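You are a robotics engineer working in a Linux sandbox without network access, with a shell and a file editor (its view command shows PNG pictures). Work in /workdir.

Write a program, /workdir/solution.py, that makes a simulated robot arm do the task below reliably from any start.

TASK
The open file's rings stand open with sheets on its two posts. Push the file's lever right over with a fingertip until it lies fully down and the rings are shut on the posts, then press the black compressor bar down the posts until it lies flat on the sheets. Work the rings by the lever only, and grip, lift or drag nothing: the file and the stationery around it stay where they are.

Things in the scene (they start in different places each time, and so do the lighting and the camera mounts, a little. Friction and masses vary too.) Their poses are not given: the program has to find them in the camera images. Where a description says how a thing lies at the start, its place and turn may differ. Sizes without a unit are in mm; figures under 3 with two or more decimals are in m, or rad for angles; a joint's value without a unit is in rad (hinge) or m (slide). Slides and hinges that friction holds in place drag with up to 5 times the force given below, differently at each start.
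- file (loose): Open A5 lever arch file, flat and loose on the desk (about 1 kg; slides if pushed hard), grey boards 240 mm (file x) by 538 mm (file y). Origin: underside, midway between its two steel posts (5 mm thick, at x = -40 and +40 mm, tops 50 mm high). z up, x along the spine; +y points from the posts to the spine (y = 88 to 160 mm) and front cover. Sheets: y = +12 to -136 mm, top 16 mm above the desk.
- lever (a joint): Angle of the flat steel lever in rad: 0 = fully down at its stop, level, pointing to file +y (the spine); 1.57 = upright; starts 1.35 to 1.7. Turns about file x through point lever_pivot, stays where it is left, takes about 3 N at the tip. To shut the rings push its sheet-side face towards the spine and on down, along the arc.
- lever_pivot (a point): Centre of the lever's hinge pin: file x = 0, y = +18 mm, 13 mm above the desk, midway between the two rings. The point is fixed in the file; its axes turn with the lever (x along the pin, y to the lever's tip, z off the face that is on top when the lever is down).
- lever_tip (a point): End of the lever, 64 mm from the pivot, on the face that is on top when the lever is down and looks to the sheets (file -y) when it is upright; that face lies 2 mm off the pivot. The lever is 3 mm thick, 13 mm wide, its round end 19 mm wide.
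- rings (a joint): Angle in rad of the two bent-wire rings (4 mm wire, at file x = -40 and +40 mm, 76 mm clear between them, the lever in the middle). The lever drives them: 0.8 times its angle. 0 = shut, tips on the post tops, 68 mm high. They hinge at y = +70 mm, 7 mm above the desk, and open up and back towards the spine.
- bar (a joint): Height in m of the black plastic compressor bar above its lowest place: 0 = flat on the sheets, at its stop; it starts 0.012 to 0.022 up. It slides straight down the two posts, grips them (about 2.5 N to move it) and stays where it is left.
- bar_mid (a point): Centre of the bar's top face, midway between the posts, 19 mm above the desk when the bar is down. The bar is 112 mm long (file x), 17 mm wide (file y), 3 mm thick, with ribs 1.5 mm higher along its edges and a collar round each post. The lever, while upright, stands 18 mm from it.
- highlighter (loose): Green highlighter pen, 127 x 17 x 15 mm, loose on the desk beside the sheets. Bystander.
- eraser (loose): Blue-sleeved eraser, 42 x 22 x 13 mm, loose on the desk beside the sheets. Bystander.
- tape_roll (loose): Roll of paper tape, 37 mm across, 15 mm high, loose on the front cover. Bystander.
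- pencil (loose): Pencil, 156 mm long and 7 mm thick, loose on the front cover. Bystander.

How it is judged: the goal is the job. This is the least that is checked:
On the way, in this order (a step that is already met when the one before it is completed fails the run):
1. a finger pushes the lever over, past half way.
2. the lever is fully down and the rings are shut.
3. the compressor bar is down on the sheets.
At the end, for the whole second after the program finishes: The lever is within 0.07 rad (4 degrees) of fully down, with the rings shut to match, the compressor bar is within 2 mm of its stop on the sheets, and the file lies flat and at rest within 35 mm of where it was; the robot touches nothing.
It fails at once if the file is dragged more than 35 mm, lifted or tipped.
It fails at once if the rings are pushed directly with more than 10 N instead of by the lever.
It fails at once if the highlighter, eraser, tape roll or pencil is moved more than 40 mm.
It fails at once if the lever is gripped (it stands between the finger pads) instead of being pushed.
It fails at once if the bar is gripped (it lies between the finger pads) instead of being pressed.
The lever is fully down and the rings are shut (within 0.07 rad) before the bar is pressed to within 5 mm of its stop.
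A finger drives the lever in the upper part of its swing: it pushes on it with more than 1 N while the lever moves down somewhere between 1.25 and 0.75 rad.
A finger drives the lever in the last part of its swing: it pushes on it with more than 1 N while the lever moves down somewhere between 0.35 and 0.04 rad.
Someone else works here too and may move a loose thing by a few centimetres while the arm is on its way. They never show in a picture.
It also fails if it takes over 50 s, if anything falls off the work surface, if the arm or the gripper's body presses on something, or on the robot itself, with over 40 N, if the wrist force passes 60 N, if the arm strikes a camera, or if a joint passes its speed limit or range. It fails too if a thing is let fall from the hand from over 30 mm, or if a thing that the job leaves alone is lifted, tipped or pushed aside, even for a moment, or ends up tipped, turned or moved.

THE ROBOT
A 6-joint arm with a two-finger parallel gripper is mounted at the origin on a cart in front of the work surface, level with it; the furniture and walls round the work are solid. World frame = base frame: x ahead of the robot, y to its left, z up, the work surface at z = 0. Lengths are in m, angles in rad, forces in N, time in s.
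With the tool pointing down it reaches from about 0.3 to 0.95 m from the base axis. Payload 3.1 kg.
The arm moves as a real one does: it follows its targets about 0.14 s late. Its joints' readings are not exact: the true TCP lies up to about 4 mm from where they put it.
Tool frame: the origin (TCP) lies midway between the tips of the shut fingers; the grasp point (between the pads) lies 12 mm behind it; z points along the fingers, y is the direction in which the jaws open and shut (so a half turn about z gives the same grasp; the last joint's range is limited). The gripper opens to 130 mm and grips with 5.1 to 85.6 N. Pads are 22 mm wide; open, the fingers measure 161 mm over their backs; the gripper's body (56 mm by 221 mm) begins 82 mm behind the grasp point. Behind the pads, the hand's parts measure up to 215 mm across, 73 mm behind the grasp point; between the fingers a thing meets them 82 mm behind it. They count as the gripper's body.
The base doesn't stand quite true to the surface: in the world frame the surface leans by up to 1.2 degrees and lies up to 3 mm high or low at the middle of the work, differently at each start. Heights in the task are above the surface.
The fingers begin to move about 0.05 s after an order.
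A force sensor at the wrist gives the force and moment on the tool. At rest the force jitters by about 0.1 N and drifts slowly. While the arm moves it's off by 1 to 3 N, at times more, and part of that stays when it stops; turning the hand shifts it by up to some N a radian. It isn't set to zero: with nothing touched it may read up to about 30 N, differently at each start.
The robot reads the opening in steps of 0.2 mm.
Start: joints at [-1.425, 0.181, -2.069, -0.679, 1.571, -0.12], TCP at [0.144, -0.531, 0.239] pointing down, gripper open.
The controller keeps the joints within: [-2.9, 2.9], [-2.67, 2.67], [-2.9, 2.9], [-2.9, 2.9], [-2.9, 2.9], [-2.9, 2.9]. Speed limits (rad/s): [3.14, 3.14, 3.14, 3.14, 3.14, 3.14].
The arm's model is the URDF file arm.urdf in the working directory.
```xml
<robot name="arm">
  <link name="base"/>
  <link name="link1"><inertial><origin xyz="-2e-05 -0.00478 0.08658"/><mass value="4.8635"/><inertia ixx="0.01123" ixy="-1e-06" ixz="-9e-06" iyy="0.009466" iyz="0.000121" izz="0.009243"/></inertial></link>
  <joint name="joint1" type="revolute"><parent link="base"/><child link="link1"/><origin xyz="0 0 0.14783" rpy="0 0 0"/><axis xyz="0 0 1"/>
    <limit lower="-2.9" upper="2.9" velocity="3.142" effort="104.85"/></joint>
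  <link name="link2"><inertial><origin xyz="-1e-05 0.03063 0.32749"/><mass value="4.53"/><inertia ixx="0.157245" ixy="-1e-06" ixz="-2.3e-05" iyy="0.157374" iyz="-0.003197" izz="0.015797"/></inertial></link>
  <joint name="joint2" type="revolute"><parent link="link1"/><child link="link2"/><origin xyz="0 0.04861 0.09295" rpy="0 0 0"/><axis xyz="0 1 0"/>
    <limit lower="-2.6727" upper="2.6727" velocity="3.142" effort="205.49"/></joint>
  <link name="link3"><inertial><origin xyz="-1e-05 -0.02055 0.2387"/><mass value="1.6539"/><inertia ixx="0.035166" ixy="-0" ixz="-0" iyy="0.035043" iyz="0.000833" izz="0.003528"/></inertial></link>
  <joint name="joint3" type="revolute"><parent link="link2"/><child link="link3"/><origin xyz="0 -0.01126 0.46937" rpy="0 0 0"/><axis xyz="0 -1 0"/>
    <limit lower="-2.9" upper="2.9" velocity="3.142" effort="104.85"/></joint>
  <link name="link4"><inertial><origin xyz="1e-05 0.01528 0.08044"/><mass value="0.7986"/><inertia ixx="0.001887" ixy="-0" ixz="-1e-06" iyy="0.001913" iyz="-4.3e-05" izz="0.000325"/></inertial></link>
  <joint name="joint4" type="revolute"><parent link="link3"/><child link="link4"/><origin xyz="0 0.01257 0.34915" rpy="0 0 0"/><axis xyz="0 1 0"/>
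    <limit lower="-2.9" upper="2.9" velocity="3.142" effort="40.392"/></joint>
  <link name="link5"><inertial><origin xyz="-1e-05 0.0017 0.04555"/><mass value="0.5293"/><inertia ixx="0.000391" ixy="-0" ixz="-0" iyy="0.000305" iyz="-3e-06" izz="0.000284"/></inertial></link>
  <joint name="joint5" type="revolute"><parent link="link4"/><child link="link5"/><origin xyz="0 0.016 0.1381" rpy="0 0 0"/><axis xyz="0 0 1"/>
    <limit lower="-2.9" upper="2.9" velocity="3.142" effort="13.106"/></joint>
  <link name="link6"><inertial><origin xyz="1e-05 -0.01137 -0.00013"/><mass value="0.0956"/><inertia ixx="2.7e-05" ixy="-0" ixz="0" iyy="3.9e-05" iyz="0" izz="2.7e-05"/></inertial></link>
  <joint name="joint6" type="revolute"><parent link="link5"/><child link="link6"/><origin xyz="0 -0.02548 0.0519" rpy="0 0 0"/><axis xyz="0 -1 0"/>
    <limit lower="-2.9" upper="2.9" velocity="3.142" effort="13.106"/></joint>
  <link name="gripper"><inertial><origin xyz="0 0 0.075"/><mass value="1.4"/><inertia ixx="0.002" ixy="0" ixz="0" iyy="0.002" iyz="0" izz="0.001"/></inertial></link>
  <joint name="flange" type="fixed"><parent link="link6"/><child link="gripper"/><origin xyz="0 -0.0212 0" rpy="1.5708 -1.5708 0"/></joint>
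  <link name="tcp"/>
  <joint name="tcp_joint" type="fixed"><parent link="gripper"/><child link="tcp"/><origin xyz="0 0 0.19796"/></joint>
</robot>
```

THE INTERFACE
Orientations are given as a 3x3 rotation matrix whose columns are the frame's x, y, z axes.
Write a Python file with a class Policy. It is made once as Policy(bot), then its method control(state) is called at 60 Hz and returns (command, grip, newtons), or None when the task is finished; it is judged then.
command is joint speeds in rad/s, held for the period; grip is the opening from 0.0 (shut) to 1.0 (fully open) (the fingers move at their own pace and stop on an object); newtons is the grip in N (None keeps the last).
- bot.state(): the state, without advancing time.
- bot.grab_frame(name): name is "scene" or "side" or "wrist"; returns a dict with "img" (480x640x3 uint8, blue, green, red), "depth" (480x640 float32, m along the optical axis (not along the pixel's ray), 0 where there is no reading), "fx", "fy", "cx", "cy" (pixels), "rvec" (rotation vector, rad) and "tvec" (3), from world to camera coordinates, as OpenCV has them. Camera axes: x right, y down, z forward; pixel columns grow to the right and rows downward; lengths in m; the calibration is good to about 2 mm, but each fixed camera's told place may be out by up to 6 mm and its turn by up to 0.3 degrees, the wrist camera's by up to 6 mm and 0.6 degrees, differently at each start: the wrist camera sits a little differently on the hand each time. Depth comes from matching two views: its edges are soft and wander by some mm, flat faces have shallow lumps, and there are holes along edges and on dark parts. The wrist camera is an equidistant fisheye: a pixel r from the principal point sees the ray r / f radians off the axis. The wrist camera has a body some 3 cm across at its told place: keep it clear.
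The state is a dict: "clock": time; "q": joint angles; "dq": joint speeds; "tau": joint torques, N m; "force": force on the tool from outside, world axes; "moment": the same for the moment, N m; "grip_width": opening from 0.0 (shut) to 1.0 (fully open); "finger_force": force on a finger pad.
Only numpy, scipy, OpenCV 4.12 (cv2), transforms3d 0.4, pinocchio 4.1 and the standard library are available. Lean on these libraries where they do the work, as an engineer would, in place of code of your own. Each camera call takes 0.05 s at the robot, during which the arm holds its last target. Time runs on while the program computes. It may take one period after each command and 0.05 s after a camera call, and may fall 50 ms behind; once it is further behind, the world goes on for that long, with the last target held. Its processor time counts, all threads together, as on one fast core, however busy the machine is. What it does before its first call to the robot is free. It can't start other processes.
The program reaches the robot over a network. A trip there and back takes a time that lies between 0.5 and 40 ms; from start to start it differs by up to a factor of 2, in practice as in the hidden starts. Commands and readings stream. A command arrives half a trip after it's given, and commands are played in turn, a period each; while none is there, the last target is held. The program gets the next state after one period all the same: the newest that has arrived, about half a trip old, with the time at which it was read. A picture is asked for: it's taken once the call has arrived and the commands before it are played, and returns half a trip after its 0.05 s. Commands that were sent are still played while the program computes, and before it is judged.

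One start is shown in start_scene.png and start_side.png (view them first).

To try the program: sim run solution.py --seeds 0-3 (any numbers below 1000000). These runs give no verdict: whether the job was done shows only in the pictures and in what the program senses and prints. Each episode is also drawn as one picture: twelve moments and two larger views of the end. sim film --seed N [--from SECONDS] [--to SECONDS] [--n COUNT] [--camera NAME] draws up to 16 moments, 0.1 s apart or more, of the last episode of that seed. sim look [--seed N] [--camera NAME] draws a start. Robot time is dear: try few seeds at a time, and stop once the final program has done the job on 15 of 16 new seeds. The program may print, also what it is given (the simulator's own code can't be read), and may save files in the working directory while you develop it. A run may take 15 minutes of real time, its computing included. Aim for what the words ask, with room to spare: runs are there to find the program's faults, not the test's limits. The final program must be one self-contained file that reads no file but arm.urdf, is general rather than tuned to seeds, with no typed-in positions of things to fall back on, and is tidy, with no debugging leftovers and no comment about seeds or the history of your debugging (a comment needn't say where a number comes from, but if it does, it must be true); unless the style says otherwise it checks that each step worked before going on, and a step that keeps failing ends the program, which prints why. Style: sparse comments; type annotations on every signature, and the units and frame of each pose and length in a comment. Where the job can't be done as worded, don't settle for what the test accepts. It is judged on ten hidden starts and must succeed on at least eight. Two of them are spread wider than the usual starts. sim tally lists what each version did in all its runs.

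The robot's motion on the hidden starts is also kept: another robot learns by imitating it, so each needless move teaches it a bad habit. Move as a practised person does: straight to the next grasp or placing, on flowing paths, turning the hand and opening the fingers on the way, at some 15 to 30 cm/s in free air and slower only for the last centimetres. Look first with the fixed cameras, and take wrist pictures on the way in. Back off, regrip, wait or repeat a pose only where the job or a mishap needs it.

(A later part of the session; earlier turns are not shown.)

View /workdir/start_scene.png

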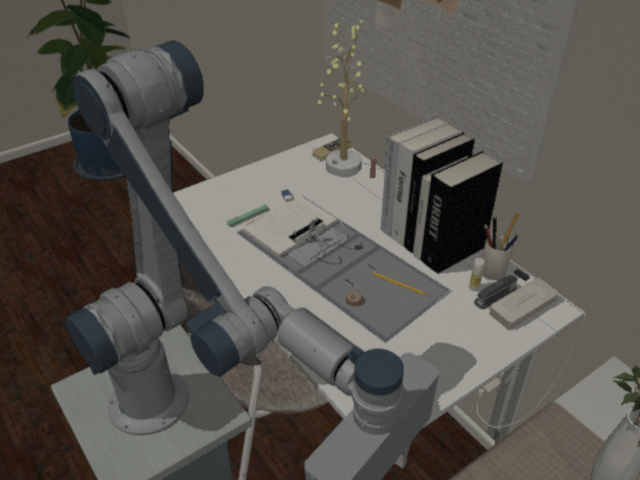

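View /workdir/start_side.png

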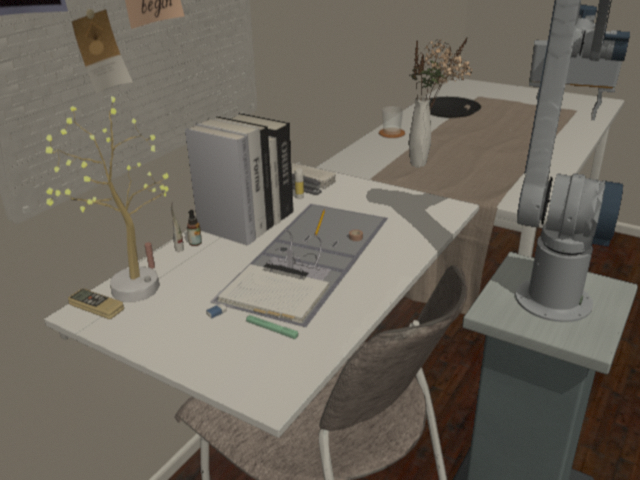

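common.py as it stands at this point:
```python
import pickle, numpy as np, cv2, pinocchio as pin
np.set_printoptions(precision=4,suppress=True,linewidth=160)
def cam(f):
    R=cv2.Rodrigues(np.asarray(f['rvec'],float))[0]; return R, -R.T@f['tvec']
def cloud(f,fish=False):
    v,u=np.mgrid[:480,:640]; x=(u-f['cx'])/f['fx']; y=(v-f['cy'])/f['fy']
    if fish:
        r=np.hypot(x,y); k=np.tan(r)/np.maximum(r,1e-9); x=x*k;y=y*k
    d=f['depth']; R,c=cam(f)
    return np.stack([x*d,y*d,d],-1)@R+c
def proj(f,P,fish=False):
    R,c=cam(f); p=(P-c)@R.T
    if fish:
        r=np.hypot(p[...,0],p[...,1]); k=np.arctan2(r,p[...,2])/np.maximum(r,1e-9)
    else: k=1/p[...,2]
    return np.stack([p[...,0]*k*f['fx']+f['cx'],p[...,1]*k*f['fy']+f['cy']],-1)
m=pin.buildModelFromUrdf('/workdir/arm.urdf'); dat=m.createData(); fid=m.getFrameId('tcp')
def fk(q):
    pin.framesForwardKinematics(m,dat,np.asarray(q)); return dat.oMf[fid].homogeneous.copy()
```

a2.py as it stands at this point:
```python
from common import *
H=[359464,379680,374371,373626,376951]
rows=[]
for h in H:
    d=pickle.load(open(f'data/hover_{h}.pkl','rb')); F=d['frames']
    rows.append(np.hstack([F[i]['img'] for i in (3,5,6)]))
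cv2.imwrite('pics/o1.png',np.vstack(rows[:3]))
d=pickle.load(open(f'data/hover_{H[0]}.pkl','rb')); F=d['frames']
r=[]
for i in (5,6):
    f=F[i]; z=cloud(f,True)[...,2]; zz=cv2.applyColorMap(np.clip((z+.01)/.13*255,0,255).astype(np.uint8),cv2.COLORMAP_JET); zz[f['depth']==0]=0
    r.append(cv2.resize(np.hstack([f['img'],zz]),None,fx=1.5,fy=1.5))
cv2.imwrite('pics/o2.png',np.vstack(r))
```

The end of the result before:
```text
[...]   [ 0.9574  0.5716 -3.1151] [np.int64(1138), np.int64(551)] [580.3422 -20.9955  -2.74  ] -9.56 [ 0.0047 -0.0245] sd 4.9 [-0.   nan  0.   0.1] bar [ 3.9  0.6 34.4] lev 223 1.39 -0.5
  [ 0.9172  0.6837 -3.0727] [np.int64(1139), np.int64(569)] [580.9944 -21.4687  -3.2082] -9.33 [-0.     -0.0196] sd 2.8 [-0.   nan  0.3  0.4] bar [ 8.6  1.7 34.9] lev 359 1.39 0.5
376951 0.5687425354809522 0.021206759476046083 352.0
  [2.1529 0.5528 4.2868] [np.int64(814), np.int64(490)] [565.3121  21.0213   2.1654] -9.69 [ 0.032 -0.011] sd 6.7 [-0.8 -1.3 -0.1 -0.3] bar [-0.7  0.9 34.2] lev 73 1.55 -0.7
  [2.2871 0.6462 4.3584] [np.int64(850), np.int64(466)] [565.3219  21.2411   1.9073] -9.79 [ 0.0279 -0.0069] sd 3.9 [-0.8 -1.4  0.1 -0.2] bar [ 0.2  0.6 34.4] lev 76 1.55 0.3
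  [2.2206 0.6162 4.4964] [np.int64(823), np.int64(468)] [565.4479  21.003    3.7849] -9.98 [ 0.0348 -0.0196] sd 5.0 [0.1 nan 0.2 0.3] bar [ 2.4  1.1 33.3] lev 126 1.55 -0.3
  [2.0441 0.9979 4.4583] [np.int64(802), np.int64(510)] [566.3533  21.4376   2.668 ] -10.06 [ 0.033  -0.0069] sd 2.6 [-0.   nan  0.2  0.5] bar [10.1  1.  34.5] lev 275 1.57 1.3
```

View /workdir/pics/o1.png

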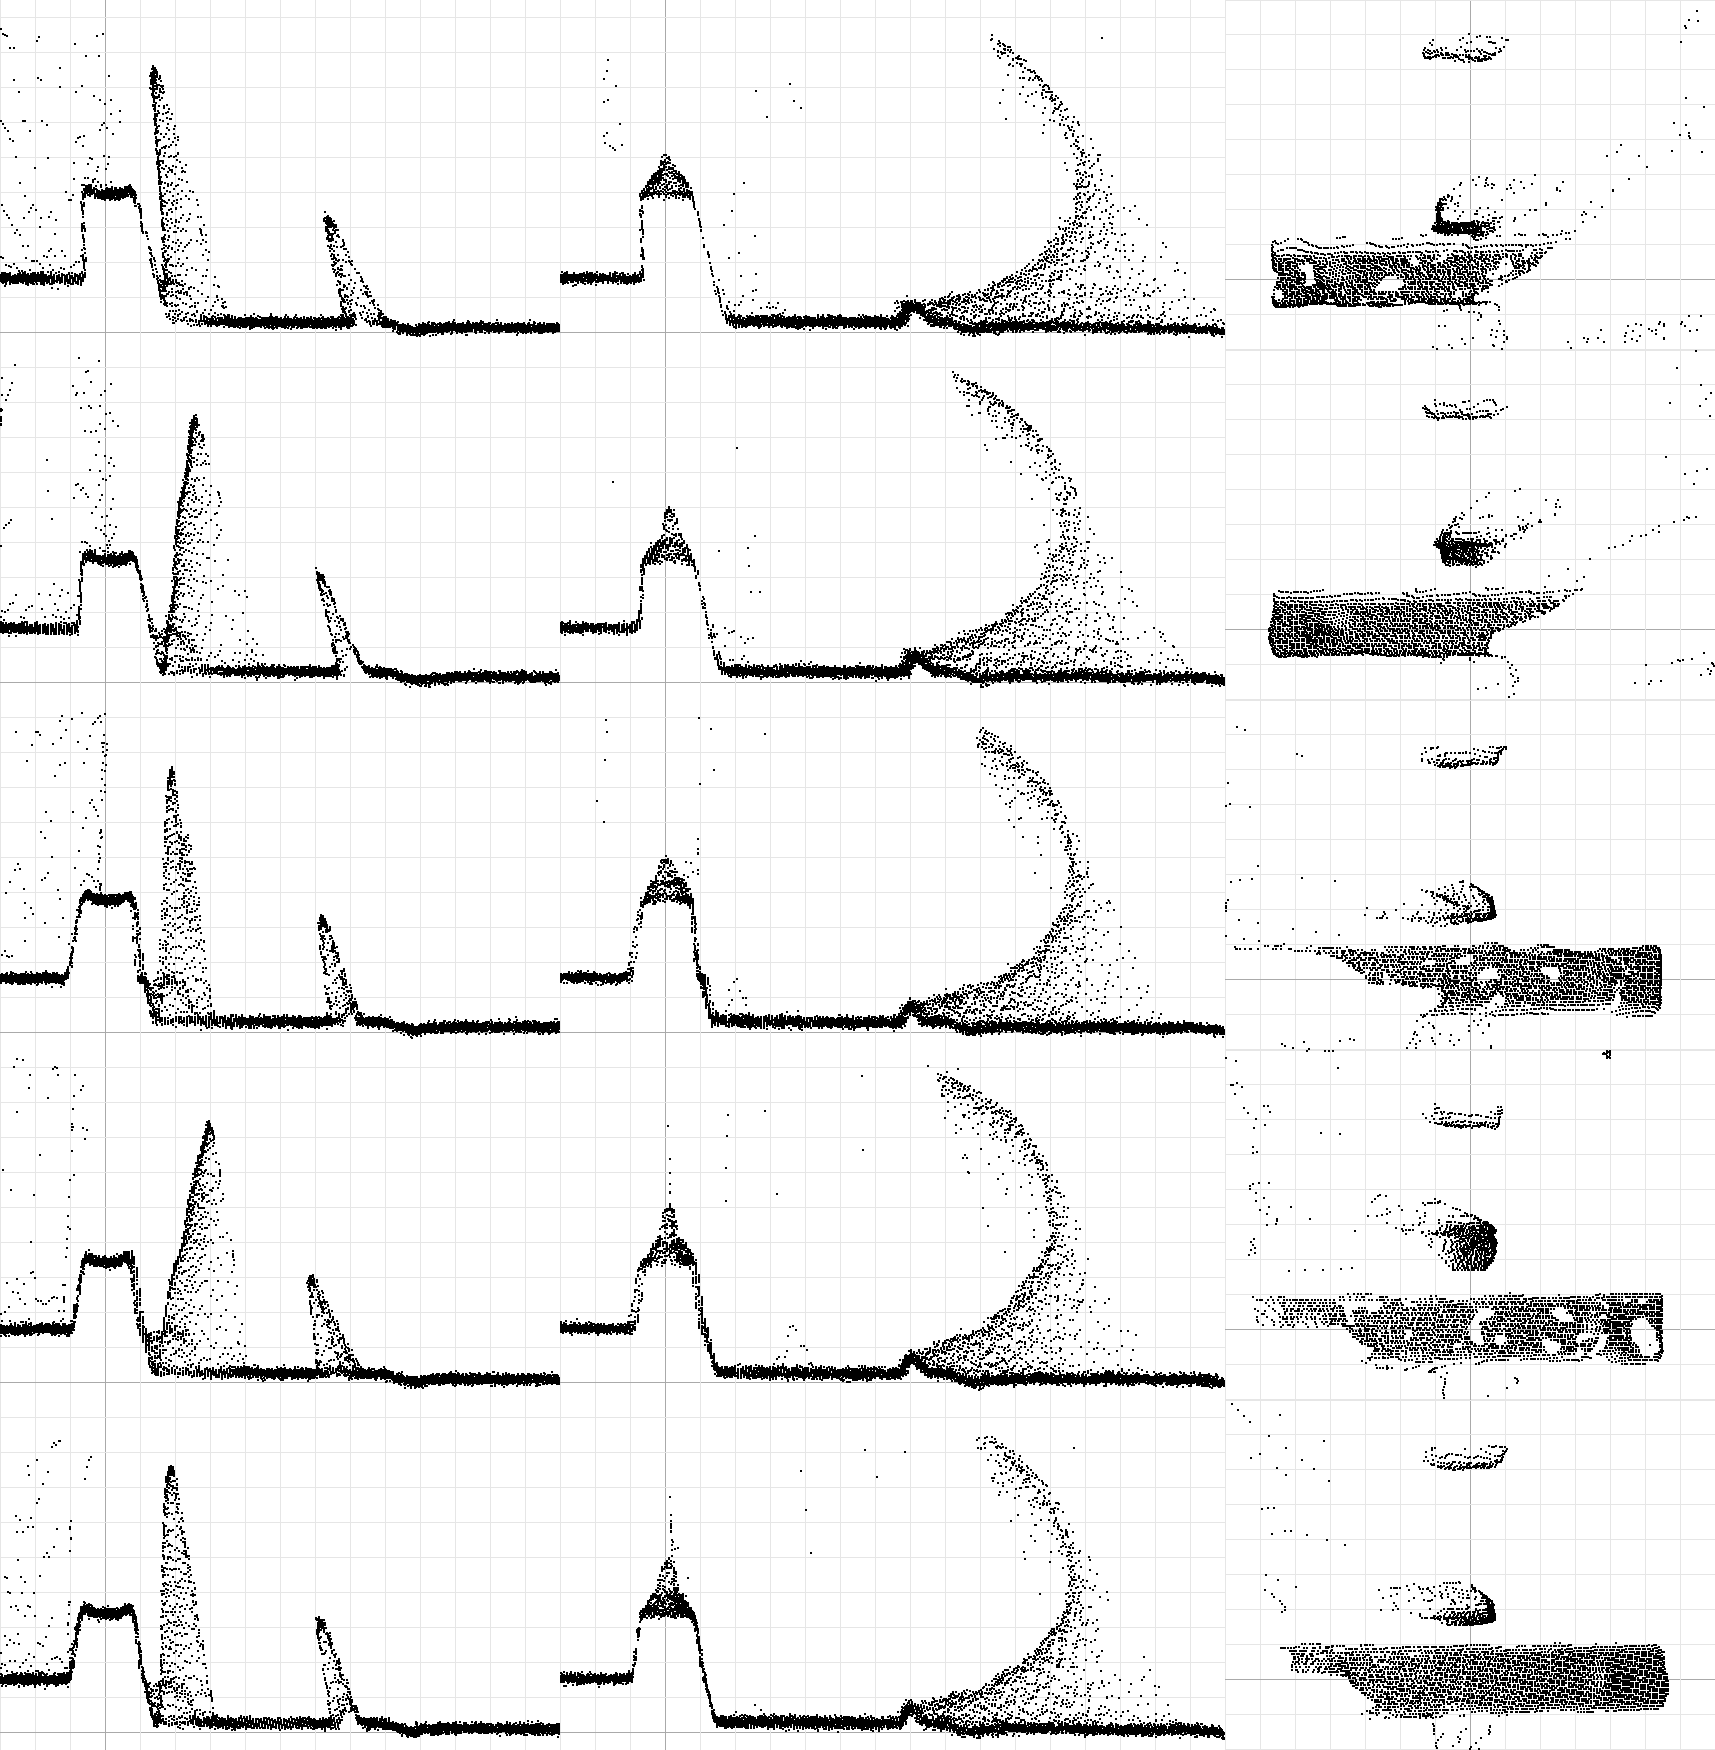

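```bash
cd /workdir; python3 -c "import matplotlib; print(matplotlib.__version__)"; cat > plot.py <<'E'
import numpy as np, cv2
COL=[(0,0,220),(0,150,0),(220,0,0),(0,140,220),(180,0,180),(120,120,0)]
def plot(t,ys,title='',W=900,H=260,lim=None):
    im=np.full((H,W,3),255,np.uint8); ys=np.atleast_2d(np.array(ys)); lo,hi=lim or (np.nanmin(ys),np.nanmax(ys)); hi+=1e-9
    X=lambda a:(45+(a-t[0])/(t[-1]-t[0])*(W-50)); Y=lambda a:(H-18-(a-lo)/(hi-lo)*(H-30))
    def ticks(a,b,n):
        s=10**np.floor(np.log10((b-a)/n)); s*=next(k for k in(1,2,5,10) if (b-a)/(s*k)<=n); return np.arange(np.ceil(a/s)*s,b,s)
    for a in ticks(lo,hi,9): cv2.line(im,(45,int(Y(a))),(W,int(Y(a))),(225,)*3); cv2.putText(im,'%g'%round(a,5),(0,int(Y(a))+4),0,.38,(0,0,0))
    for a in ticks(t[0],t[-1],18): cv2.line(im,(int(X(a)),0),(int(X(a)),H-18),(225,)*3); cv2.putText(im,'%g'%round(a,5),(int(X(a))-8,H-4),0,.38,(0,0,0))
    for y,c in zip(ys,COL): cv2.polylines(im,[np.c_[X(t),Y(y)].astype(np.int32)],False,c,1,cv2.LINE_AA)
    cv2.putText(im,title,(50,14),0,.45,(0,0,0)); return im
E
cat > a5.py <<'E'
from common import *
from plot import plot
cols=[]
for h in (359464,374371):
    L=np.array(pickle.load(open(f'data/hover_{h}.pkl','rb'))['log']); t=L[:,0]
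    p=np.array([fk(q)[:3,3] for q in L[:,1:7]]); c=np.array([fk(q)[:3,3] for q in L[:,7:13]])
    k=t>t[-1]-3
    cols.append(np.vstack([plot(t,(L[:,13:16]-L[0,13:16]).T,'F'),plot(t[k],[p[k,2]*1e3,c[k,2]*1e3],'z act, cmd'),plot(t,(c-p).T*1e3,'cmd-act',lim=(-6,6)),plot(t,[L[:,-1]],'grip')]))
    print(np.round(np.diff(t)[np.diff(t)>.02],3), np.diff(t).min())
cv2.imwrite('pics/o1.png',np.hstack(cols))
E
python3 a5.py
```

View /workdir/pics/o1.png

```text
[0.833 0.1   0.1   0.1  ] 0.016599999999999504
[0.633 0.083 0.083 0.083] 0.016599999999999504
Traceback (most recent call last):
  File "<string>", line 1, in <module>
    import matplotlib; print(matplotlib.__version__)
    ^^^^^^^^^^^^^^^^^
ModuleNotFoundError: No module named 'matplotlib'
```

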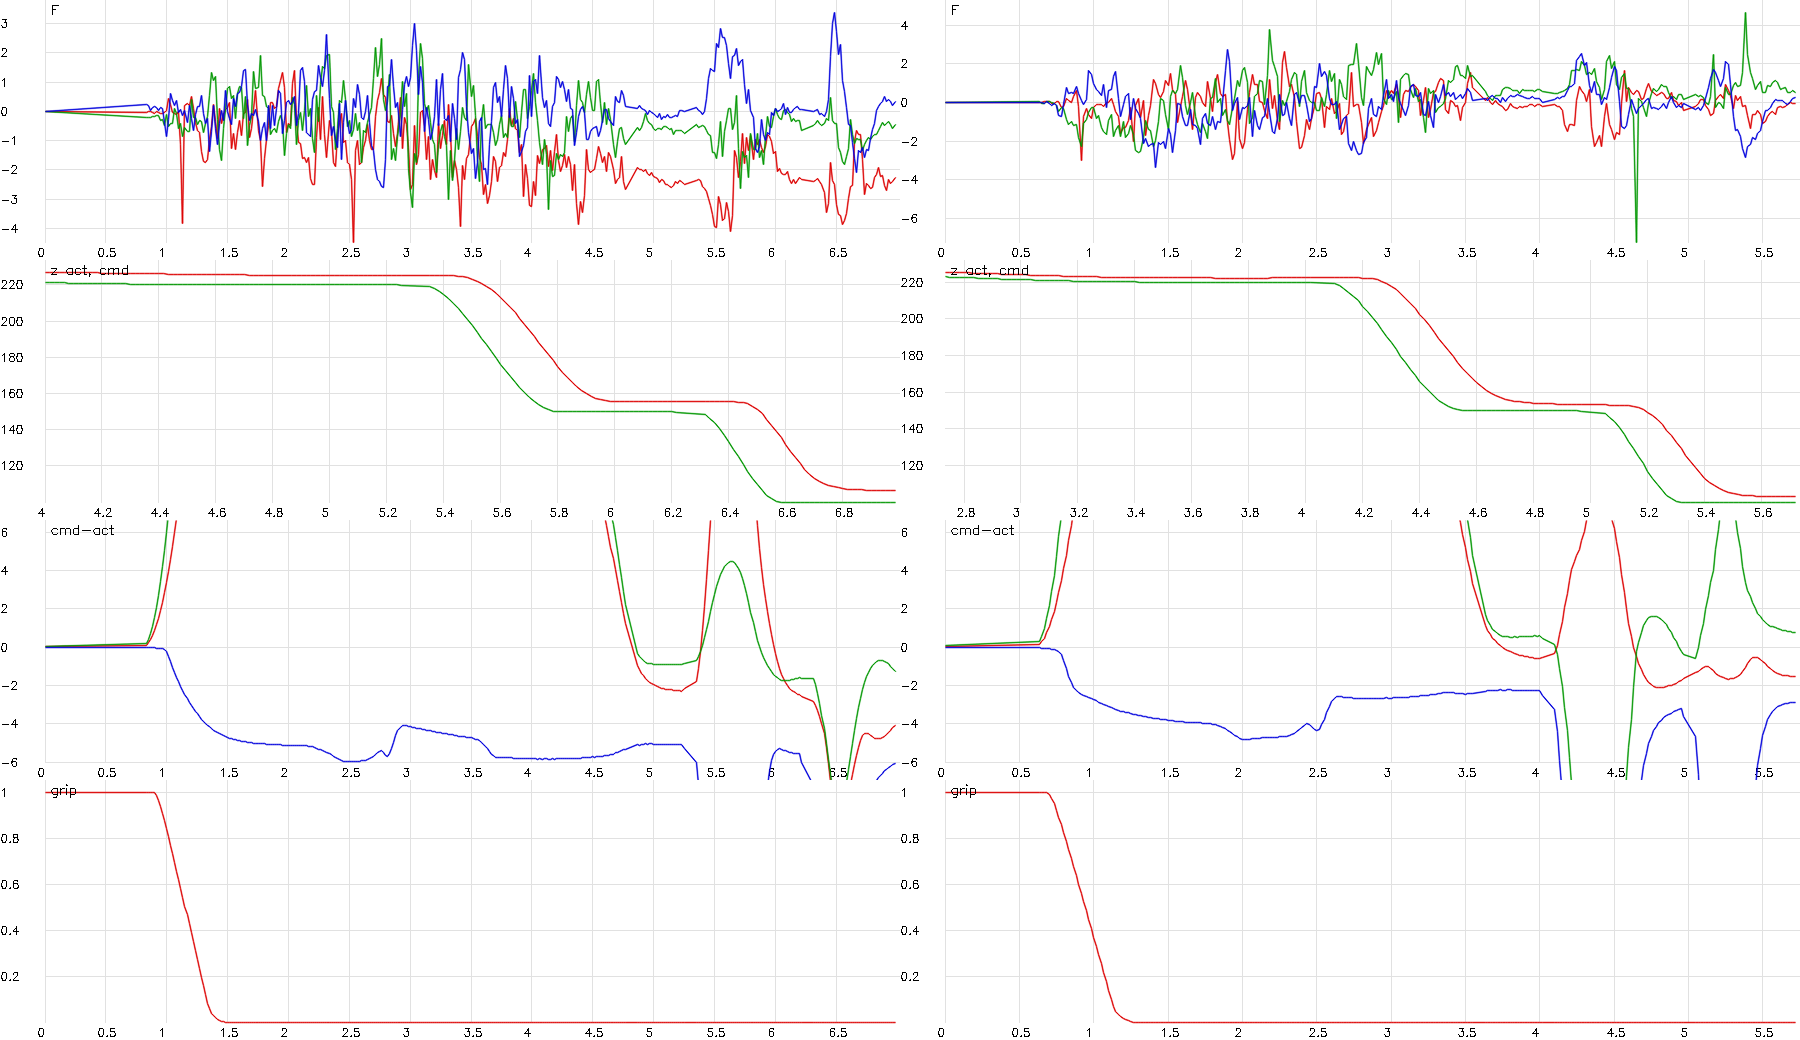

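```bash
cd /workdir; cat > a6.py <<'E'
from common import *
from plot import plot
cols=[]
for h in (359464,374371,376951):
    L=np.array(pickle.load(open(f'data/hover_{h}.pkl','rb'))['log']); t=L[:,0]
    # staircase of commands on the clock
    tt=np.arange(0,t[-1],1/60+1e-9); idx=np.clip(np.searchsorted(t,tt+.003)-1,0,None); C=L[idx,7:13]
    best=None
    for dl in range(0,10):
      for tau in np.arange(.01,.14,.005):
        for order in (1,2):
            Y=np.vstack([np.repeat(C[:1],dl,0),C])[:len(C)].copy(); a=1-np.exp(-1/60/tau)
            from scipy.signal import lfilter
            for o in range(order): Y=lfilter([a],[1,a-1],Y-C[0],axis=0)+C[0]
            E=np.array([np.interp(t,tt,Y[:,j]) for j in range(6)]).T-L[:,1:7]; e=E[20:,0].std()
            if best is None or e<best[0]: best=(e,dl,tau,order,E)
    print(best[:4],L[0,1:7]); E=best[4]
    cols.append(np.vstack([plot(t,E.T[:3]*1e3,'err mrad 1-3',W=650,H=350),plot(t,E.T[3:]*1e3,'err 4-6',W=650),plot(t,np.gradient(L[:,1:4],t,axis=0).T,'dq',W=650)]))
cv2.imwrite('pics/o1.png',np.hstack(cols))
E
python3 a6.py
```

View /workdir/pics/o1.png

```text
(np.float64(0.0010723697628761016), 9, np.float64(0.024999999999999998), 1) [-1.4251  0.1848 -2.0735 -0.6769  1.5704 -0.1201]
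(np.float64(0.00116690898237063), 7, np.float64(0.049999999999999996), 1) [-1.4251  0.1848 -2.0694 -0.6768  1.5733 -0.1201]
(np.float64(0.0010325510403825667), 8, np.float64(0.024999999999999998), 2) [-1.4266  0.1808 -2.0694 -0.6768  1.5681 -0.1201]
```

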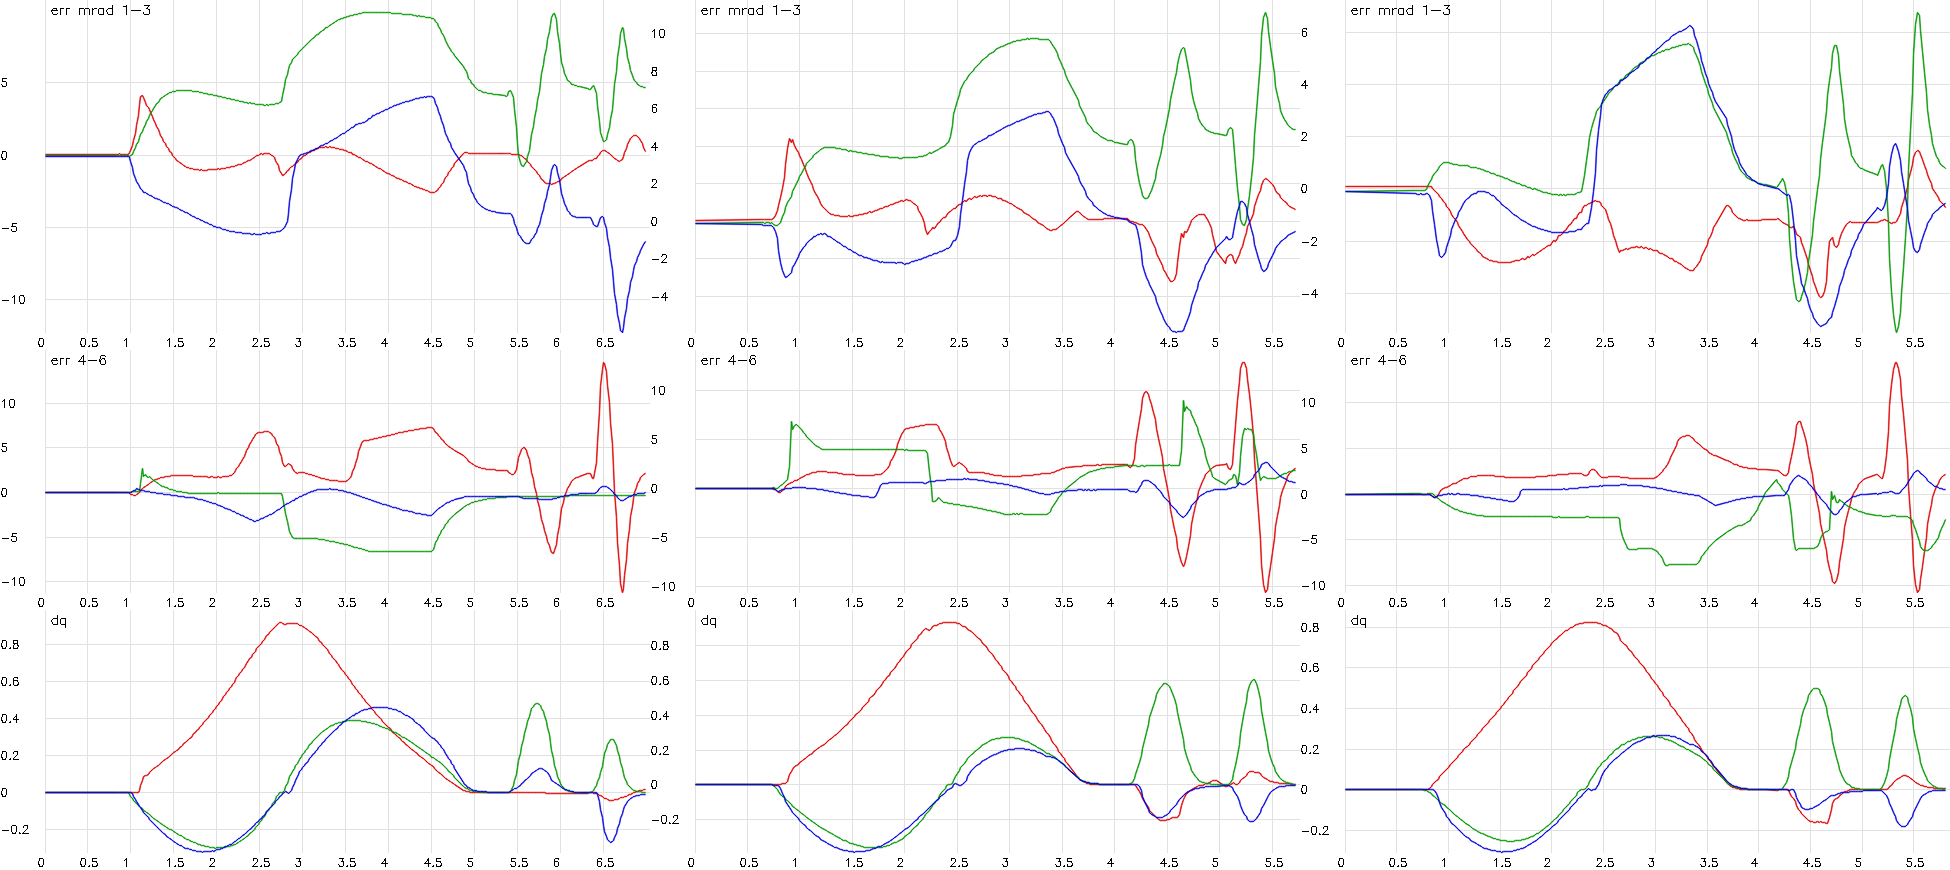

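```bash
cd /workdir; cat > solution.py <<'E'
"""Shut a lever arch file by its lever, then press its compressor bar down.

Lengths are in m, angles in rad, forces in N, times in s. A pose is a 4x4 matrix in
the world frame unless its comment says otherwise. The file frame has its origin on
the desk between the posts, x along the spine, y towards the spine and z up.
"""
from collections import deque
from collections.abc import Callable, Generator
from dataclasses import dataclass
from typing import Any

import cv2
import numpy as np
import pinocchio as pin
from scipy import fft
from scipy.interpolate import BPoly
from scipy.optimize import least_squares

Array = np.ndarray
Frame = dict[str, Any]
Steps = Generator[None, None, Any]  # yields once per control period

# The file, in m in the file frame.
BOARD_HALF_WIDTH, BOARD_Y = 0.120, (-0.145, 0.393)
SHEET_HALF_WIDTH, SHEET_Y, SHEET_TOP = 0.105, (-0.136, 0.012), 0.016
PIVOT = np.array([0.0, 0.018, 0.013])
LEVER_FACE = 0.002  # from the pivot to the pushed face
BAR_TOP, BAR_RIB, BAR_HIGHEST = 0.019, 0.0015, 0.022  # top when down, rib, most lift

# The shut hand, in m in the tool frame.
TIP_HALF_X, TIP_HALF_Y = 0.011, 0.010
RAIL_Z = -0.0895  # middle of the rails that carry the fingers

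PERIOD = 1 / 60
LAG = 0.17  # from giving a target to reading it back
MAX_JOINT_SPEED = 2.0  # rad/s
TRAVEL_SPEED, NEAR_SPEED, PUSH_SPEED, SEAT_SPEED = 0.28, 0.12, 0.05, 0.012  # m/s
ACCELERATION = 0.6  # m/s^2

LOOK_POINT = np.array([0.0, -0.022, 0.115])  # TCP for the last look, m, file frame
CONTACT_RADIUS, INNER_RADIUS = 0.059, 0.047  # along the lever from its pivot, m
STOP_MARGIN, MAX_PRESS = 6.0, 26.0  # N above the drag at a stop; N at most
LEVER_DOWN, BAR_DOWN = 0.05, 0.0015  # rad and m left over that count as down
TRIES = 3

UP = np.array([0.0, 0.0, 1.0])


class StepFailed(Exception):
    """A step of the job could not be done."""


def pose_of(rotation: Array, position: Array) -> Array:
    pose = np.eye(4)
    pose[:3, :3], pose[:3, 3] = rotation, position
    return pose


def flat_pose(x: float, y: float, yaw: float) -> Array:
    return pose_of(pin.exp3(yaw * UP), np.array([x, y, 0.0]))


def apply(pose: Array, points: Array) -> Array:
    pose = pose.astype(points.dtype)
    return points @ pose[:3, :3].T + pose[:3, 3]


def unit(vector: Array) -> Array:
    return vector / max(np.linalg.norm(vector), 1e-9)


def bezier(*controls: Array) -> Array:
    return BPoly(np.array(controls)[:, None], [0, 1])(np.linspace(0, 1, 120))


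def camera_pose(frame: Frame) -> Array:
    rotation = cv2.Rodrigues(np.asarray(frame["rvec"], float))[0]
    return np.linalg.inv(pose_of(rotation, frame["tvec"]))


def pixel_rays(frame: Frame, fisheye: bool) -> Array:
    """Each pixel's ray in the camera frame, scaled to a depth of 1."""
    v, u = np.indices(frame["depth"].shape, dtype=np.float32)
    x, y = (u - frame["cx"]) / frame["fx"], (v - frame["cy"]) / frame["fy"]
    if fisheye:
        angle = np.maximum(np.hypot(x, y), 1e-6)
        x, y = x * np.tan(angle) / angle, y * np.tan(angle) / angle
    return np.dstack([x, y, np.ones_like(x)]).astype(np.float32)


def fit_plane(points: Array, bands: tuple[float, ...]) -> Array:
    """(a, b, c) of z = a x + b y + c, fitted to the points in narrowing bands (m)."""
    terms = np.c_[points[:, :2], np.ones(len(points))]
    plane = np.array([0.0, 0.0, np.median(points[:, 2])])
    for band in bands:
        near = np.abs(terms @ plane - points[:, 2]) < band
        plane = np.linalg.lstsq(terms[near], points[near, 2], rcond=None)[0]
    return plane


def within(points: Array, half_x: float, y: tuple[float, float],
           z: tuple[float, float]) -> Array:
    """Mask of the points in a box centred on x = 0 (m, in the points' own frame)."""
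    return ((np.abs(points[..., 0]) < half_x)
            & (points[..., 1] > y[0]) & (points[..., 1] < y[1])
            & (points[..., 2] > z[0]) & (points[..., 2] < z[1]))


class FileFinder:
    """Finds the file roughly, by matching its plan to the fixed cameras' top views."""

    CELL, SHAPE, CORNER = 0.008, (128, 192), (0.1, -0.768)  # m; cells; m, world frame
    MIN_SCORE = 1.6  # a perfect match scores 4

    def __init__(self) -> None:
        self.grid = np.moveaxis(np.indices(self.SHAPE), 0, -1) * self.CELL + self.CORNER
        self.yaws = np.radians(np.arange(0, 360, 3))
        self.spectra = np.conj(fft.rfft2(np.float32([self.plan(a) for a in self.yaws])))

    def plan(self, yaw: float) -> Array:
        """Weights for brightness and height round a file at cell (0, 0), wrapped."""
        offsets = [fft.fftfreq(n) * n * self.CELL for n in self.SHAPE]
        cells = np.dstack(np.meshgrid(*offsets, [0.0], indexing="ij"))
        cells = apply(flat_pose(0.0, 0.0, -yaw), cells)

        def patch(half_x: float, y: tuple[float, float], grow: float = 0.0) -> Array:
            return within(cells, half_x + grow, (y[0] - grow, y[1] + grow), (-1, 1))

        def share(mask: Array) -> Array:
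            return mask / mask.sum()

        sheets = patch(SHEET_HALF_WIDTH, SHEET_Y)
        grey = patch(BOARD_HALF_WIDTH, (PIVOT[1], BOARD_Y[1]))
        desk = patch(BOARD_HALF_WIDTH, BOARD_Y, 0.03) & ~grey & (cells[..., 1] > PIVOT[1])
        low = patch(SHEET_HALF_WIDTH, SHEET_Y, 0.03) & ~sheets
        return np.array([share(desk) + 0.5 * share(sheets) - 1.5 * share(grey),
                         0.5 * (share(sheets) - share(low))])

    def top_view(self, frame: Frame) -> Array:
        """Brightness and height on the grid, each from -1 to 1, and 0 where hidden."""
        camera = camera_pose(frame)
        points = apply(camera, pixel_rays(frame, False) * frame["depth"][..., None])
        points[frame["depth"] == 0] = 1.0
        sample = points[::4, ::4].reshape(-1, 3)
        sample = sample[within(sample - [0.62, 0, 0], 0.33, (-0.5, 0.5), (-0.04, 0.04))]
        plane = fit_plane(sample, (0.02, 0.012, 0.008, 0.006))
        desk = np.dstack([self.grid, self.grid @ plane[:2] + plane[2]])
        seen = apply(np.linalg.inv(camera), desk + 0.004 * UP)
        pixels = np.float32(seen[..., :2] / seen[..., 2:] * (frame["fx"], frame["fy"])
                            + (frame["cx"], frame["cy"]))
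        grey = cv2.remap(frame["img"], pixels, None, cv2.INTER_LINEAR).mean(axis=2)
        hits = cv2.remap(points, pixels, None, cv2.INTER_NEAREST, borderValue=(1, 1, 1))
        height = hits[..., 2] - hits[..., :2] @ plane[:2] - plane[2]
        visible = (height > -0.02) & (height < 0.035)
        brightness = grey / np.percentile(grey[visible], 70)
        layers = np.array([(brightness - 0.87) / 0.12, height / (SHEET_TOP / 2) - 1])
        return np.float32(np.clip(layers, -1, 1) * visible)

    def find(self, frames: list[Frame]) -> Array | None:
        """The file's pose, to about 15 mm, or None."""
        view = fft.rfft2(np.mean([self.top_view(f) for f in frames], axis=0))
        scores = fft.irfft2((self.spectra * view).sum(axis=1))
        turn, row, column = np.unravel_index(scores.argmax(), scores.shape)
        if scores[turn, row, column] < self.MIN_SCORE:
            return None
        return flat_pose(*self.grid[row, column], self.yaws[turn])


@dataclass
class Sighting:
    """What one wrist picture shows; None for a part that can't be made out."""

    pose: Array  # of the file
    lever: float | None  # rad above its stop
    bar: float | None  # m above its stop
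    rings_shut: bool


class WristCamera:
    """Measures the file in the wrist camera's depth, relative to the shut fingers."""

    def __init__(self, frame: Frame, tool: Array) -> None:
        self.mount = np.linalg.inv(tool) @ camera_pose(frame)  # told pose, tool frame
        self.rays = np.ascontiguousarray(pixel_rays(frame, True) @ np.float32(self.mount[:3, :3].T))
        self.place: Array | None = None  # true place, m, tool frame

    def calibrate(self, depth: Array) -> None:
        """Shifts the camera so that it sees the fingers and their rails where they are."""
        points = self.rays[depth > 0] * depth[depth > 0, None] + np.float32(self.mount[:3, 3])
        points = points[within(points, 0.027, (-0.034, 0.034), (RAIL_Z - 0.0125, 0.0))]
        rails = points[(np.abs(points[:, 1]) > 0.022) & (points[:, 2] < RAIL_Z + 0.0125)]
        if len(rails) < 100:
            return
        dz = np.median(rails[:, 2]) - RAIL_Z
        tips = points[within(points - [TIP_HALF_X, 0, dz], 0.012, (-0.025, 0.025), (-0.026, -0.01))]
        if len(tips) < 100:
            return
        dx, dy = np.median(tips[:, 0]) - TIP_HALF_X, np.percentile(tips[:, 1], [10, 90]).mean()
        self.place = self.mount[:3, 3] - [dx, dy, dz]

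    def measure(self, frame: Frame, guess: Array) -> Sighting | None:
        """Sights the file, given a pose that may be out by a few centimetres."""
        if self.place is None:
            self.calibrate(frame["depth"])
        if self.place is None:
            return None
        tool = camera_pose(frame) @ np.linalg.inv(self.mount)
        cloud = self.rays * frame["depth"][..., None] + np.float32(self.place)
        cloud[cloud[..., 2] < 0.008] = np.nan  # the hand itself, and holes
        pose = guess
        for stride in (4, 2):
            local = np.linalg.inv(pose) @ tool
            step = self.fit_sheets(apply(local, cloud[::stride, ::stride]), apply(local, self.place))
            if step is None:
                return None
            pose = pose @ step
        points = apply(np.linalg.inv(pose) @ tool, cloud.reshape(-1, 3))
        points = points[within(points, 0.05, (-0.01, 0.13), (0.009, 0.1))]
        return Sighting(pose, self.lever_angle(points), self.bar_lift(points), self.rings_shut(points))

    @staticmethod
    def fit_sheets(cloud: Array, eye: Array) -> Array | None:
        """Pose of the file in the frame of an image of points and their camera, `eye`."""
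        core = within(cloud, 0.08, (SHEET_Y[0] + 0.025, SHEET_Y[1] - 0.035), (0.0, 0.034))
        if core.sum() < 150:
            return None
        a, b, c = fit_plane(cloud[core], (0.005, 0.003, 0.0015))
        level = pose_of(pin.exp3(np.array([b, -a, 0.0])), (c - SHEET_TOP) * UP)
        cloud, eye = apply(np.linalg.inv(level), cloud), apply(np.linalg.inv(level), eye)
        rise = cloud[..., 2] - SHEET_TOP
        top = (rise > -0.007) & (rise < 0.004)
        labels = cv2.connectedComponents(np.uint8(top), connectivity=4)[1]
        sheets = labels == np.bincount(labels[core & top], minlength=1).argmax()
        edge = cloud[top & sheets & (cv2.dilate(np.uint8(rise <= -0.007), None) > 0)]
        if len(edge) < 40:
            return None
        edge = eye + (edge - eye) * ((SHEET_TOP - eye[2]) / (edge[:, 2:] - eye[2]))

        def outside(shift: Array) -> Array:
            x, y, _ = ((edge - [*shift[:2], 0.0]) @ pin.exp3(shift[2] * UP)).T
            return np.maximum.reduce([np.abs(x) - SHEET_HALF_WIDTH, SHEET_Y[0] - y, y - SHEET_Y[1]])

        shift = np.zeros(3)
        for loss, scale in (("soft_l1", 0.01), ("cauchy", 0.002)):
            shift = least_squares(outside, shift, loss=loss, f_scale=scale, ftol=1e-3).x
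        if np.mean(np.abs(outside(shift)) < 0.005) < 0.6:
            return None
        return level @ flat_pose(*shift)

    @staticmethod
    def lever_angle(points: Array) -> float | None:
        """From points in the file frame; the outer part of the lever is used."""
        _, y, z = (points[np.abs(points[:, 0]) < 0.005] - PIVOT).T
        radius, angle = np.hypot(y, z), np.arctan2(z, y)
        outer = (radius > 0.046) & (radius < 0.066) & (angle < 1.9)
        if outer.sum() < 12:
            return None
        return float(np.median(angle[outer] - LEVER_FACE / radius[outer]))

    @staticmethod
    def bar_lift(points: Array) -> float | None:
        """From points in the file frame; the bar's face between the collars is used."""
        face = points[within(points, 0.03, (-0.004, 0.004), (SHEET_TOP, 0.048))]
        return float(np.median(face[:, 2]) - BAR_TOP) if len(face) >= 25 else None

    @staticmethod
    def rings_shut(points: Array) -> bool:
        """From points in the file frame: a ring's arch stands right next to its post."""
        wires = points[np.abs(np.abs(points[:, 0]) - 0.04) < 0.005]
        return bool(within(wires, 0.05, (-0.004, 0.012), (0.053, 0.07)).sum() >= 5)


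class Arm:
    """Keeps a TCP target, moves it along paths and turns it into joint speeds."""

    def __init__(self, state: dict[str, Any]) -> None:
        self.model = pin.buildModelFromUrdf("arm.urdf")
        self.data = self.model.createData()
        self.tcp = self.model.getFrameId("tcp")
        self.joints = np.array(state["q"], float)  # that reach the target
        self.sent = self.joints.copy()
        self.trim = np.zeros(6)  # rad added to cancel the standing tracking error
        self.trimming = True
        self.history = deque([(state["clock"], self.joints)], maxlen=40)
        self.forces: deque[Array] = deque(maxlen=12)
        self.zero = np.zeros(3)
        self.target = self.forward(self.joints)
        self.heading, self.speed = np.zeros(3), 0.0  # of the target; m/s
        self.read(state)

    def forward(self, joints: Array) -> Array:
        pin.framesForwardKinematics(self.model, self.data, joints)
        return self.data.oMf[self.tcp].homogeneous.copy()

    def read(self, state: dict[str, Any]) -> None:
        self.clock, self.tool = state["clock"], self.forward(np.asarray(state["q"]))
        self.forces.append(np.asarray(state["force"]))
        if self.trimming:
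            times, targets = zip(*self.history)
            due = np.array([np.interp(self.clock - LAG, times, q) for q in np.transpose(targets)])
            self.trim += 1.2 * PERIOD * np.clip(due - state["q"], -0.005, 0.005)

    def tare(self) -> None:
        self.zero = np.median(self.forces, axis=0)

    def force(self) -> Array:
        """Force on the tool since the last tare, world axes, without one-off spikes."""
        return np.median(list(self.forces)[-3:], axis=0) - self.zero

    def command(self) -> Array:
        joints = self.joints.copy()
        for _ in range(2):
            pose = self.forward(joints)
            error = np.r_[self.target[:3, 3] - pose[:3, 3],
                          pin.log3(self.target[:3, :3] @ pose[:3, :3].T)]
            jacobian = pin.computeFrameJacobian(self.model, self.data, joints, self.tcp,
                                                pin.LOCAL_WORLD_ALIGNED)
            joints += np.linalg.solve(jacobian.T @ jacobian + 1e-5 * np.eye(6), jacobian.T @ error)
        self.joints = np.clip(joints, self.model.lowerPositionLimit + 0.05,
                              self.model.upperPositionLimit - 0.05)
        self.history.append((self.clock, self.joints))
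        speeds = (self.joints + self.trim - self.sent) / PERIOD
        speeds /= max(1.0, np.abs(speeds).max() / MAX_JOINT_SPEED)
        self.sent += speeds * PERIOD
        return speeds

    def curve_to(self, goal: Array, arrival: Array) -> Array:
        """Path that carries on the present motion and ends along `arrival` (m, world)."""
        here = self.target[:3, 3]
        lead = min(np.linalg.norm(goal - here) / 3, 0.5 * self.speed)
        return bezier(here, here + lead * self.heading, goal - arrival, goal)

    def follow(self, path: Array, limit: float | Array, end_speed: float,
               rotation: Array | None = None, stop: Callable[[], bool] = lambda: False) -> Steps:
        """Runs along points (m, world) within speed limits (m/s); True if `stop` ended it."""
        steps = np.diff(path, axis=0)
        lengths = np.maximum(np.linalg.norm(steps, axis=1), 1e-9)
        along = np.r_[0.0, np.cumsum(lengths)]
        bends = np.linalg.norm(np.diff(steps / lengths[:, None], axis=0), axis=1) / lengths[1:]
        corner = np.sqrt(ACCELERATION / np.maximum(bends, 1e-6))
        caps = np.minimum(limit, np.r_[np.inf, corner, end_speed]) ** 2 + 2 * ACCELERATION * along
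        caps = np.minimum.accumulate(caps[::-1])[::-1] - 2 * ACCELERATION * along
        first = self.target[:3, :3].copy()
        turn = np.zeros(3) if rotation is None else pin.log3(rotation @ first.T)
        done = 0.0
        while done < along[-1]:
            if stop():
                self.speed = 0.0
                return True
            cap = np.sqrt(max(np.interp(done, along, caps), 0.005 ** 2))
            self.speed = min(cap, self.speed + ACCELERATION * PERIOD)
            done += self.speed * PERIOD
            part = min(done / along[-1], 1.0)
            position = np.array([np.interp(done, along, axis) for axis in path.T])
            self.heading = unit(position - self.target[:3, 3])
            self.target = pose_of(pin.exp3(turn * part ** 2 * (3 - 2 * part)) @ first, position)
            yield
        return False

    def hold(self, seconds: float) -> Steps:
        self.speed = 0.0
        for _ in range(round(seconds / PERIOD)):
            yield


def on_lever(angle: float | Array, radius: float | Array) -> Array:
    """TCP (m, file frame) with the fingertip's leading edge on the lever's face."""
    y = radius * np.cos(angle) - LEVER_FACE * np.sin(angle) - TIP_HALF_Y
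    z = radius * np.sin(angle) + LEVER_FACE * np.cos(angle)
    return PIVOT + np.stack([np.zeros_like(y), y, z], axis=-1)


class Policy:
    def __init__(self, bot: Any) -> None:
        self.finder = FileFinder()
        self.bot = bot
        state = bot.state()
        self.arm = Arm(state)
        self.camera = WristCamera(bot.grab_frame("wrist"), self.arm.tool)
        self.file = np.eye(4)  # latest estimate of the file's pose
        self.job = self.run()

    def control(self, state: dict[str, Any]) -> tuple[Array, float, float] | None:
        self.arm.read(state)
        try:
            next(self.job)
        except StopIteration:
            return None
        return self.arm.command(), 0.0, 40.0

    def run(self) -> Steps:
        try:
            self.find_file()
            seen = yield from self.approach()
            seen = yield from self.shut_rings(seen)
            yield from self.lower_bar(seen)
            print("Done: the lever is down, the rings are shut and the bar lies on the sheets.")
        except StepFailed as failure:
            print(f"Gave up: {failure}.")
        yield from self.arm.hold(LAG)

    def to_world(self, points: Array) -> Array:
        return apply(self.file, points)

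    def to_file(self, pose: Array) -> Array:
        """Position of a pose, in m in the file frame."""
        return apply(np.linalg.inv(self.file), pose[:3, 3])

    def push(self) -> Array:
        """Force that the fingertip exerts, in file axes."""
        return -self.file[:3, :3].T @ self.arm.force()

    def hand_rotation(self) -> Array:
        """Fingers down, one behind the other along file y, the camera away from the base."""
        side = np.sign(self.file[:3, 0] @ self.file[:3, 3])
        return self.file[:3, :3] @ np.diag([side, -side, -1.0])

    def look(self) -> Sighting | None:
        seen = self.camera.measure(self.bot.grab_frame("wrist"), self.file)
        if seen is not None:
            self.file = seen.pose
        return seen

    def find_file(self) -> None:
        for _ in range(TRIES):
            pose = self.finder.find([self.bot.grab_frame(name) for name in ("scene", "side")])
            if pose is not None:
                self.file = pose
                return
        raise StepFailed("the fixed cameras don't show the file")

    def approach(self) -> Steps:
        """Travels to the look point behind the lever; returns the sighting from there."""
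        here, goal = self.arm.target[:3, 3], self.to_world(LOOK_POINT)
        above = goal + 0.11 * UP
        path = bezier(here, (2 * here + above) / 3, above, goal)
        far = np.linalg.norm(path - goal, axis=1) > 0.14
        yield from self.arm.follow(path[far], TRAVEL_SPEED, 0.2, self.hand_rotation())
        self.look()
        for _ in range(TRIES):
            goal = self.to_world(LOOK_POINT)
            drop = np.clip((self.arm.target[2, 3] - goal[2]) / 2, 0.0, 0.04)
            yield from self.arm.follow(self.arm.curve_to(goal, -drop * UP), TRAVEL_SPEED,
                                       0.08, self.hand_rotation())
            seen = self.look()
            if seen is not None and np.linalg.norm(self.to_world(LOOK_POINT) - goal) < 0.01:
                return seen
        raise StepFailed("the wrist camera can't fix the file's place")

    def shut_rings(self, seen: Sighting) -> Steps:
        start = (seen.lever or 1.7) + 0.08
        entry = on_lever(start, CONTACT_RADIUS)
        lead = self.arm.curve_to(self.to_world(entry), self.file[:3, :3] @ [0, 0.008, -0.008])
        yield from self.arm.follow(lead, NEAR_SPEED, PUSH_SPEED, self.hand_rotation())
        self.arm.tare()
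        self.arm.trimming = False
        angles = np.linspace(start, -0.2, 150)
        radii = np.interp(angles, [0.7, start], [INNER_RADIUS, CONTACT_RADIUS])
        limit = np.interp(angles, [0.05, 0.25], [SEAT_SPEED, PUSH_SPEED])
        yield from self.arm.follow(self.to_world(on_lever(angles, radii)), limit, SEAT_SPEED,
                                   stop=lambda: self.push()[2] < -20 and self.to_file(self.arm.tool)[2] < 0.02)
        here = self.to_file(self.arm.target)
        goal = np.array([0.0, 0.0, 0.055])
        path = bezier(here, here + 0.05 * UP, goal + 0.025 * UP, goal)
        yield from self.arm.follow(self.to_world(path), NEAR_SPEED, 0.05)
        return self.look()

    def lower_bar(self, seen: Sighting) -> Steps:
        here = self.to_file(self.arm.target)
        path = np.linspace(here, [0, 0, 0.012], 60)
        limit = np.interp(path[:, 2], [0.022, 0.03], [SEAT_SPEED, 0.04])
        yield from self.arm.follow(self.to_world(path), limit, SEAT_SPEED,
                                   stop=lambda: self.push()[2] < -20)
        here = self.to_file(self.arm.target)
        yield from self.arm.follow(self.to_world(np.linspace(here, [0, 0, 0.11], 40)), 0.2, 0.0)
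        self.look()
E
cat > hooks.py <<'E'

import pickle as _pk, time as _tm
_P = Policy
class _Bot:
    def __init__(s, bot): s.b=bot; s.frames=[]
    def state(s): return s.b.state()
    def grab_frame(s, n):
        f=s.b.grab_frame(n); f['name']=n; s.frames.append(f); return f
class Policy(_P):
    def __init__(s, bot):
        s.log=[]; s.looks=[]; super().__init__(_Bot(bot))
    def look(s):
        old=s.file.copy(); t=_tm.process_time(); r=super().look(); t=_tm.process_time()-t
        s.bot.frames[-1]['guess']=old; s.bot.frames[-1]['t']=s.arm.clock
        d=np.linalg.inv(old)@s.file
        f=lambda v,k=1:'None' if v is None else '%.3f'%(v*k)
        print('look t=%.2f'%s.arm.clock,'FAILED' if r is None else 'shift %s yaw %.2f lever %s bar %s shut %s'%(np.round(d[:3,3]*1e3,1),np.degrees(np.arctan2(d[1,0],d[0,0])),f(r.lever),f(r.bar,1e3),r.rings_shut))
        return r
    def control(s, st):
        r=super().control(st)
        s.log.append(np.r_[st['clock'],s.to_file(s.arm.tool),s.to_file(s.arm.target),s.push(),s.arm.tool[:3,3],s.arm.target[:3,3],st['q'],st['force'],st['moment']])
        if r is None:
            h=int(abs(s.bot.frames[1]['tvec'][0])*1e6)
            print('id',h,'file',np.round(s.file[:3,3],3),'yaw %.0f'%np.degrees(np.arctan2(s.file[1,0],s.file[0,0])))
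            _pk.dump(dict(log=np.array(s.log),frames=s.bot.frames),open(f'/workdir/data/run_{h}.pkl','wb'))
        return r
E
cat > off.py <<'E'
import pickle,glob,time,numpy as np
from solution import *
np.set_printoptions(precision=4,suppress=True,linewidth=160)
F=FileFinder()
for h in [359464,379680,374371,373626,376951]:
    d=pickle.load(open(f'data/hover_{h}.pkl','rb'))['frames']; t=time.process_time(); g=F.find(d[:2]); print(h,g[:2,3],time.process_time()-t)
    a=Arm(d[2]['st']); c=WristCamera(d[2],a.tool)
    for f in d[3:7]:
        t=time.process_time(); s=c.measure(f,g); print('  ',s.pose[:3,3]*1e3,s.pose[:2,2],s.lever,s.bar,s.rings_shut,'%.3f'%(time.process_time()-t))
E
OMP_NUM_THREADS=1 OPENBLAS_NUM_THREADS=1 python3 off.py
```

```text
359464 [0.62  0.272] 0.0459438969999999
   [614.0591 267.7913   3.1466] [ 0.0059 -0.0151] 0.2645876746622194 0.021356889978051186 False 0.041
   [614.0186 268.0238   3.132 ] [ 0.006  -0.0147] 0.33180753029626575 0.02151329256594181 False 0.020
   [614.1138 267.4427   2.9136] [ 0.0071 -0.0158] 0.3418940557389285 0.021334344521164894 False 0.020
   [614.2157 267.5232   2.6645] [ 0.0071 -0.0158] 1.5806439599903295 0.021326059475541115 False 0.020
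379680 [0.62  0.336] 0.03784184400000001
   [618.0872 343.7025  -4.6288] [0.0265 0.0031] 1.4356736091642832 0.01662960834801197 False 0.031
   [617.9754 344.3483  -4.6061] [0.0258 0.0034] 1.4159436835393728 0.016667166724801064 False 0.019
   [618.7135 344.3434  -4.2011] [0.0263 0.0037] 1.4320457125763322 0.016804972663521767 True 0.019
   [618.7459 344.4608  -4.1649] [0.027  0.0037] 1.4245035385206803 0.016738424077630043 False 0.019
374371 [0.484 0.08 ] 0.03449835600000006
   [474.1603  70.1559  -5.2379] [ 0.0075 -0.0082] 0.3602700165118878 0.019771317020058632 False 0.031
   [474.1761  70.4077  -5.2304] [ 0.006  -0.0072] 0.9404308575778986 0.019684405997395515 False 0.022
   [473.8274  71.3939  -4.8109] [ 0.0066 -0.0088] 0.40188074769667465 0.01954551972448826 False 0.021
   [474.6612  71.5889  -4.5884] [ 0.007 -0.008] 1.478178827774532 0.019671501591801643 False 0.022
373626 [ 0.58  -0.016] 0.04949277800000007
   [579.8305 -20.5107  -4.8282] [-0.0066 -0.0097] 1.368481850553895 0.01689750887453556 False 0.031
   [579.9408 -20.4462  -4.645 ] [-0.0073 -0.0118] 1.3800292730467523 0.016787389293313026 False 0.019
   [580.1349 -20.7684  -4.194 ] [-0.0067 -0.0117] 1.3764820661388524 0.016651960089802742 False 0.019
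   [580.7559 -21.2266  -4.2229] [-0.007  -0.0108] 1.3662660830707805 0.016557516530156136 False 0.019
376951 [0.572 0.024] 0.039953560000000055
   [564.4067  21.3731   1.2165] [0.0238 0.    ] 1.5021159960119566 0.016024792566895485 False 0.031
   [564.8876  21.3902   1.1488] [0.0251 0.0019] 1.507805355708834 0.016045698896050453 False 0.019
   [565.3777  21.4994   1.4193] [0.0247 0.0028] 1.5053177792609933 0.016205566003918648 False 0.019
   [565.8216  20.9794   1.5909] [0.0248 0.0014] 1.5164537422761137 0.016084397211670876 True 0.019
```

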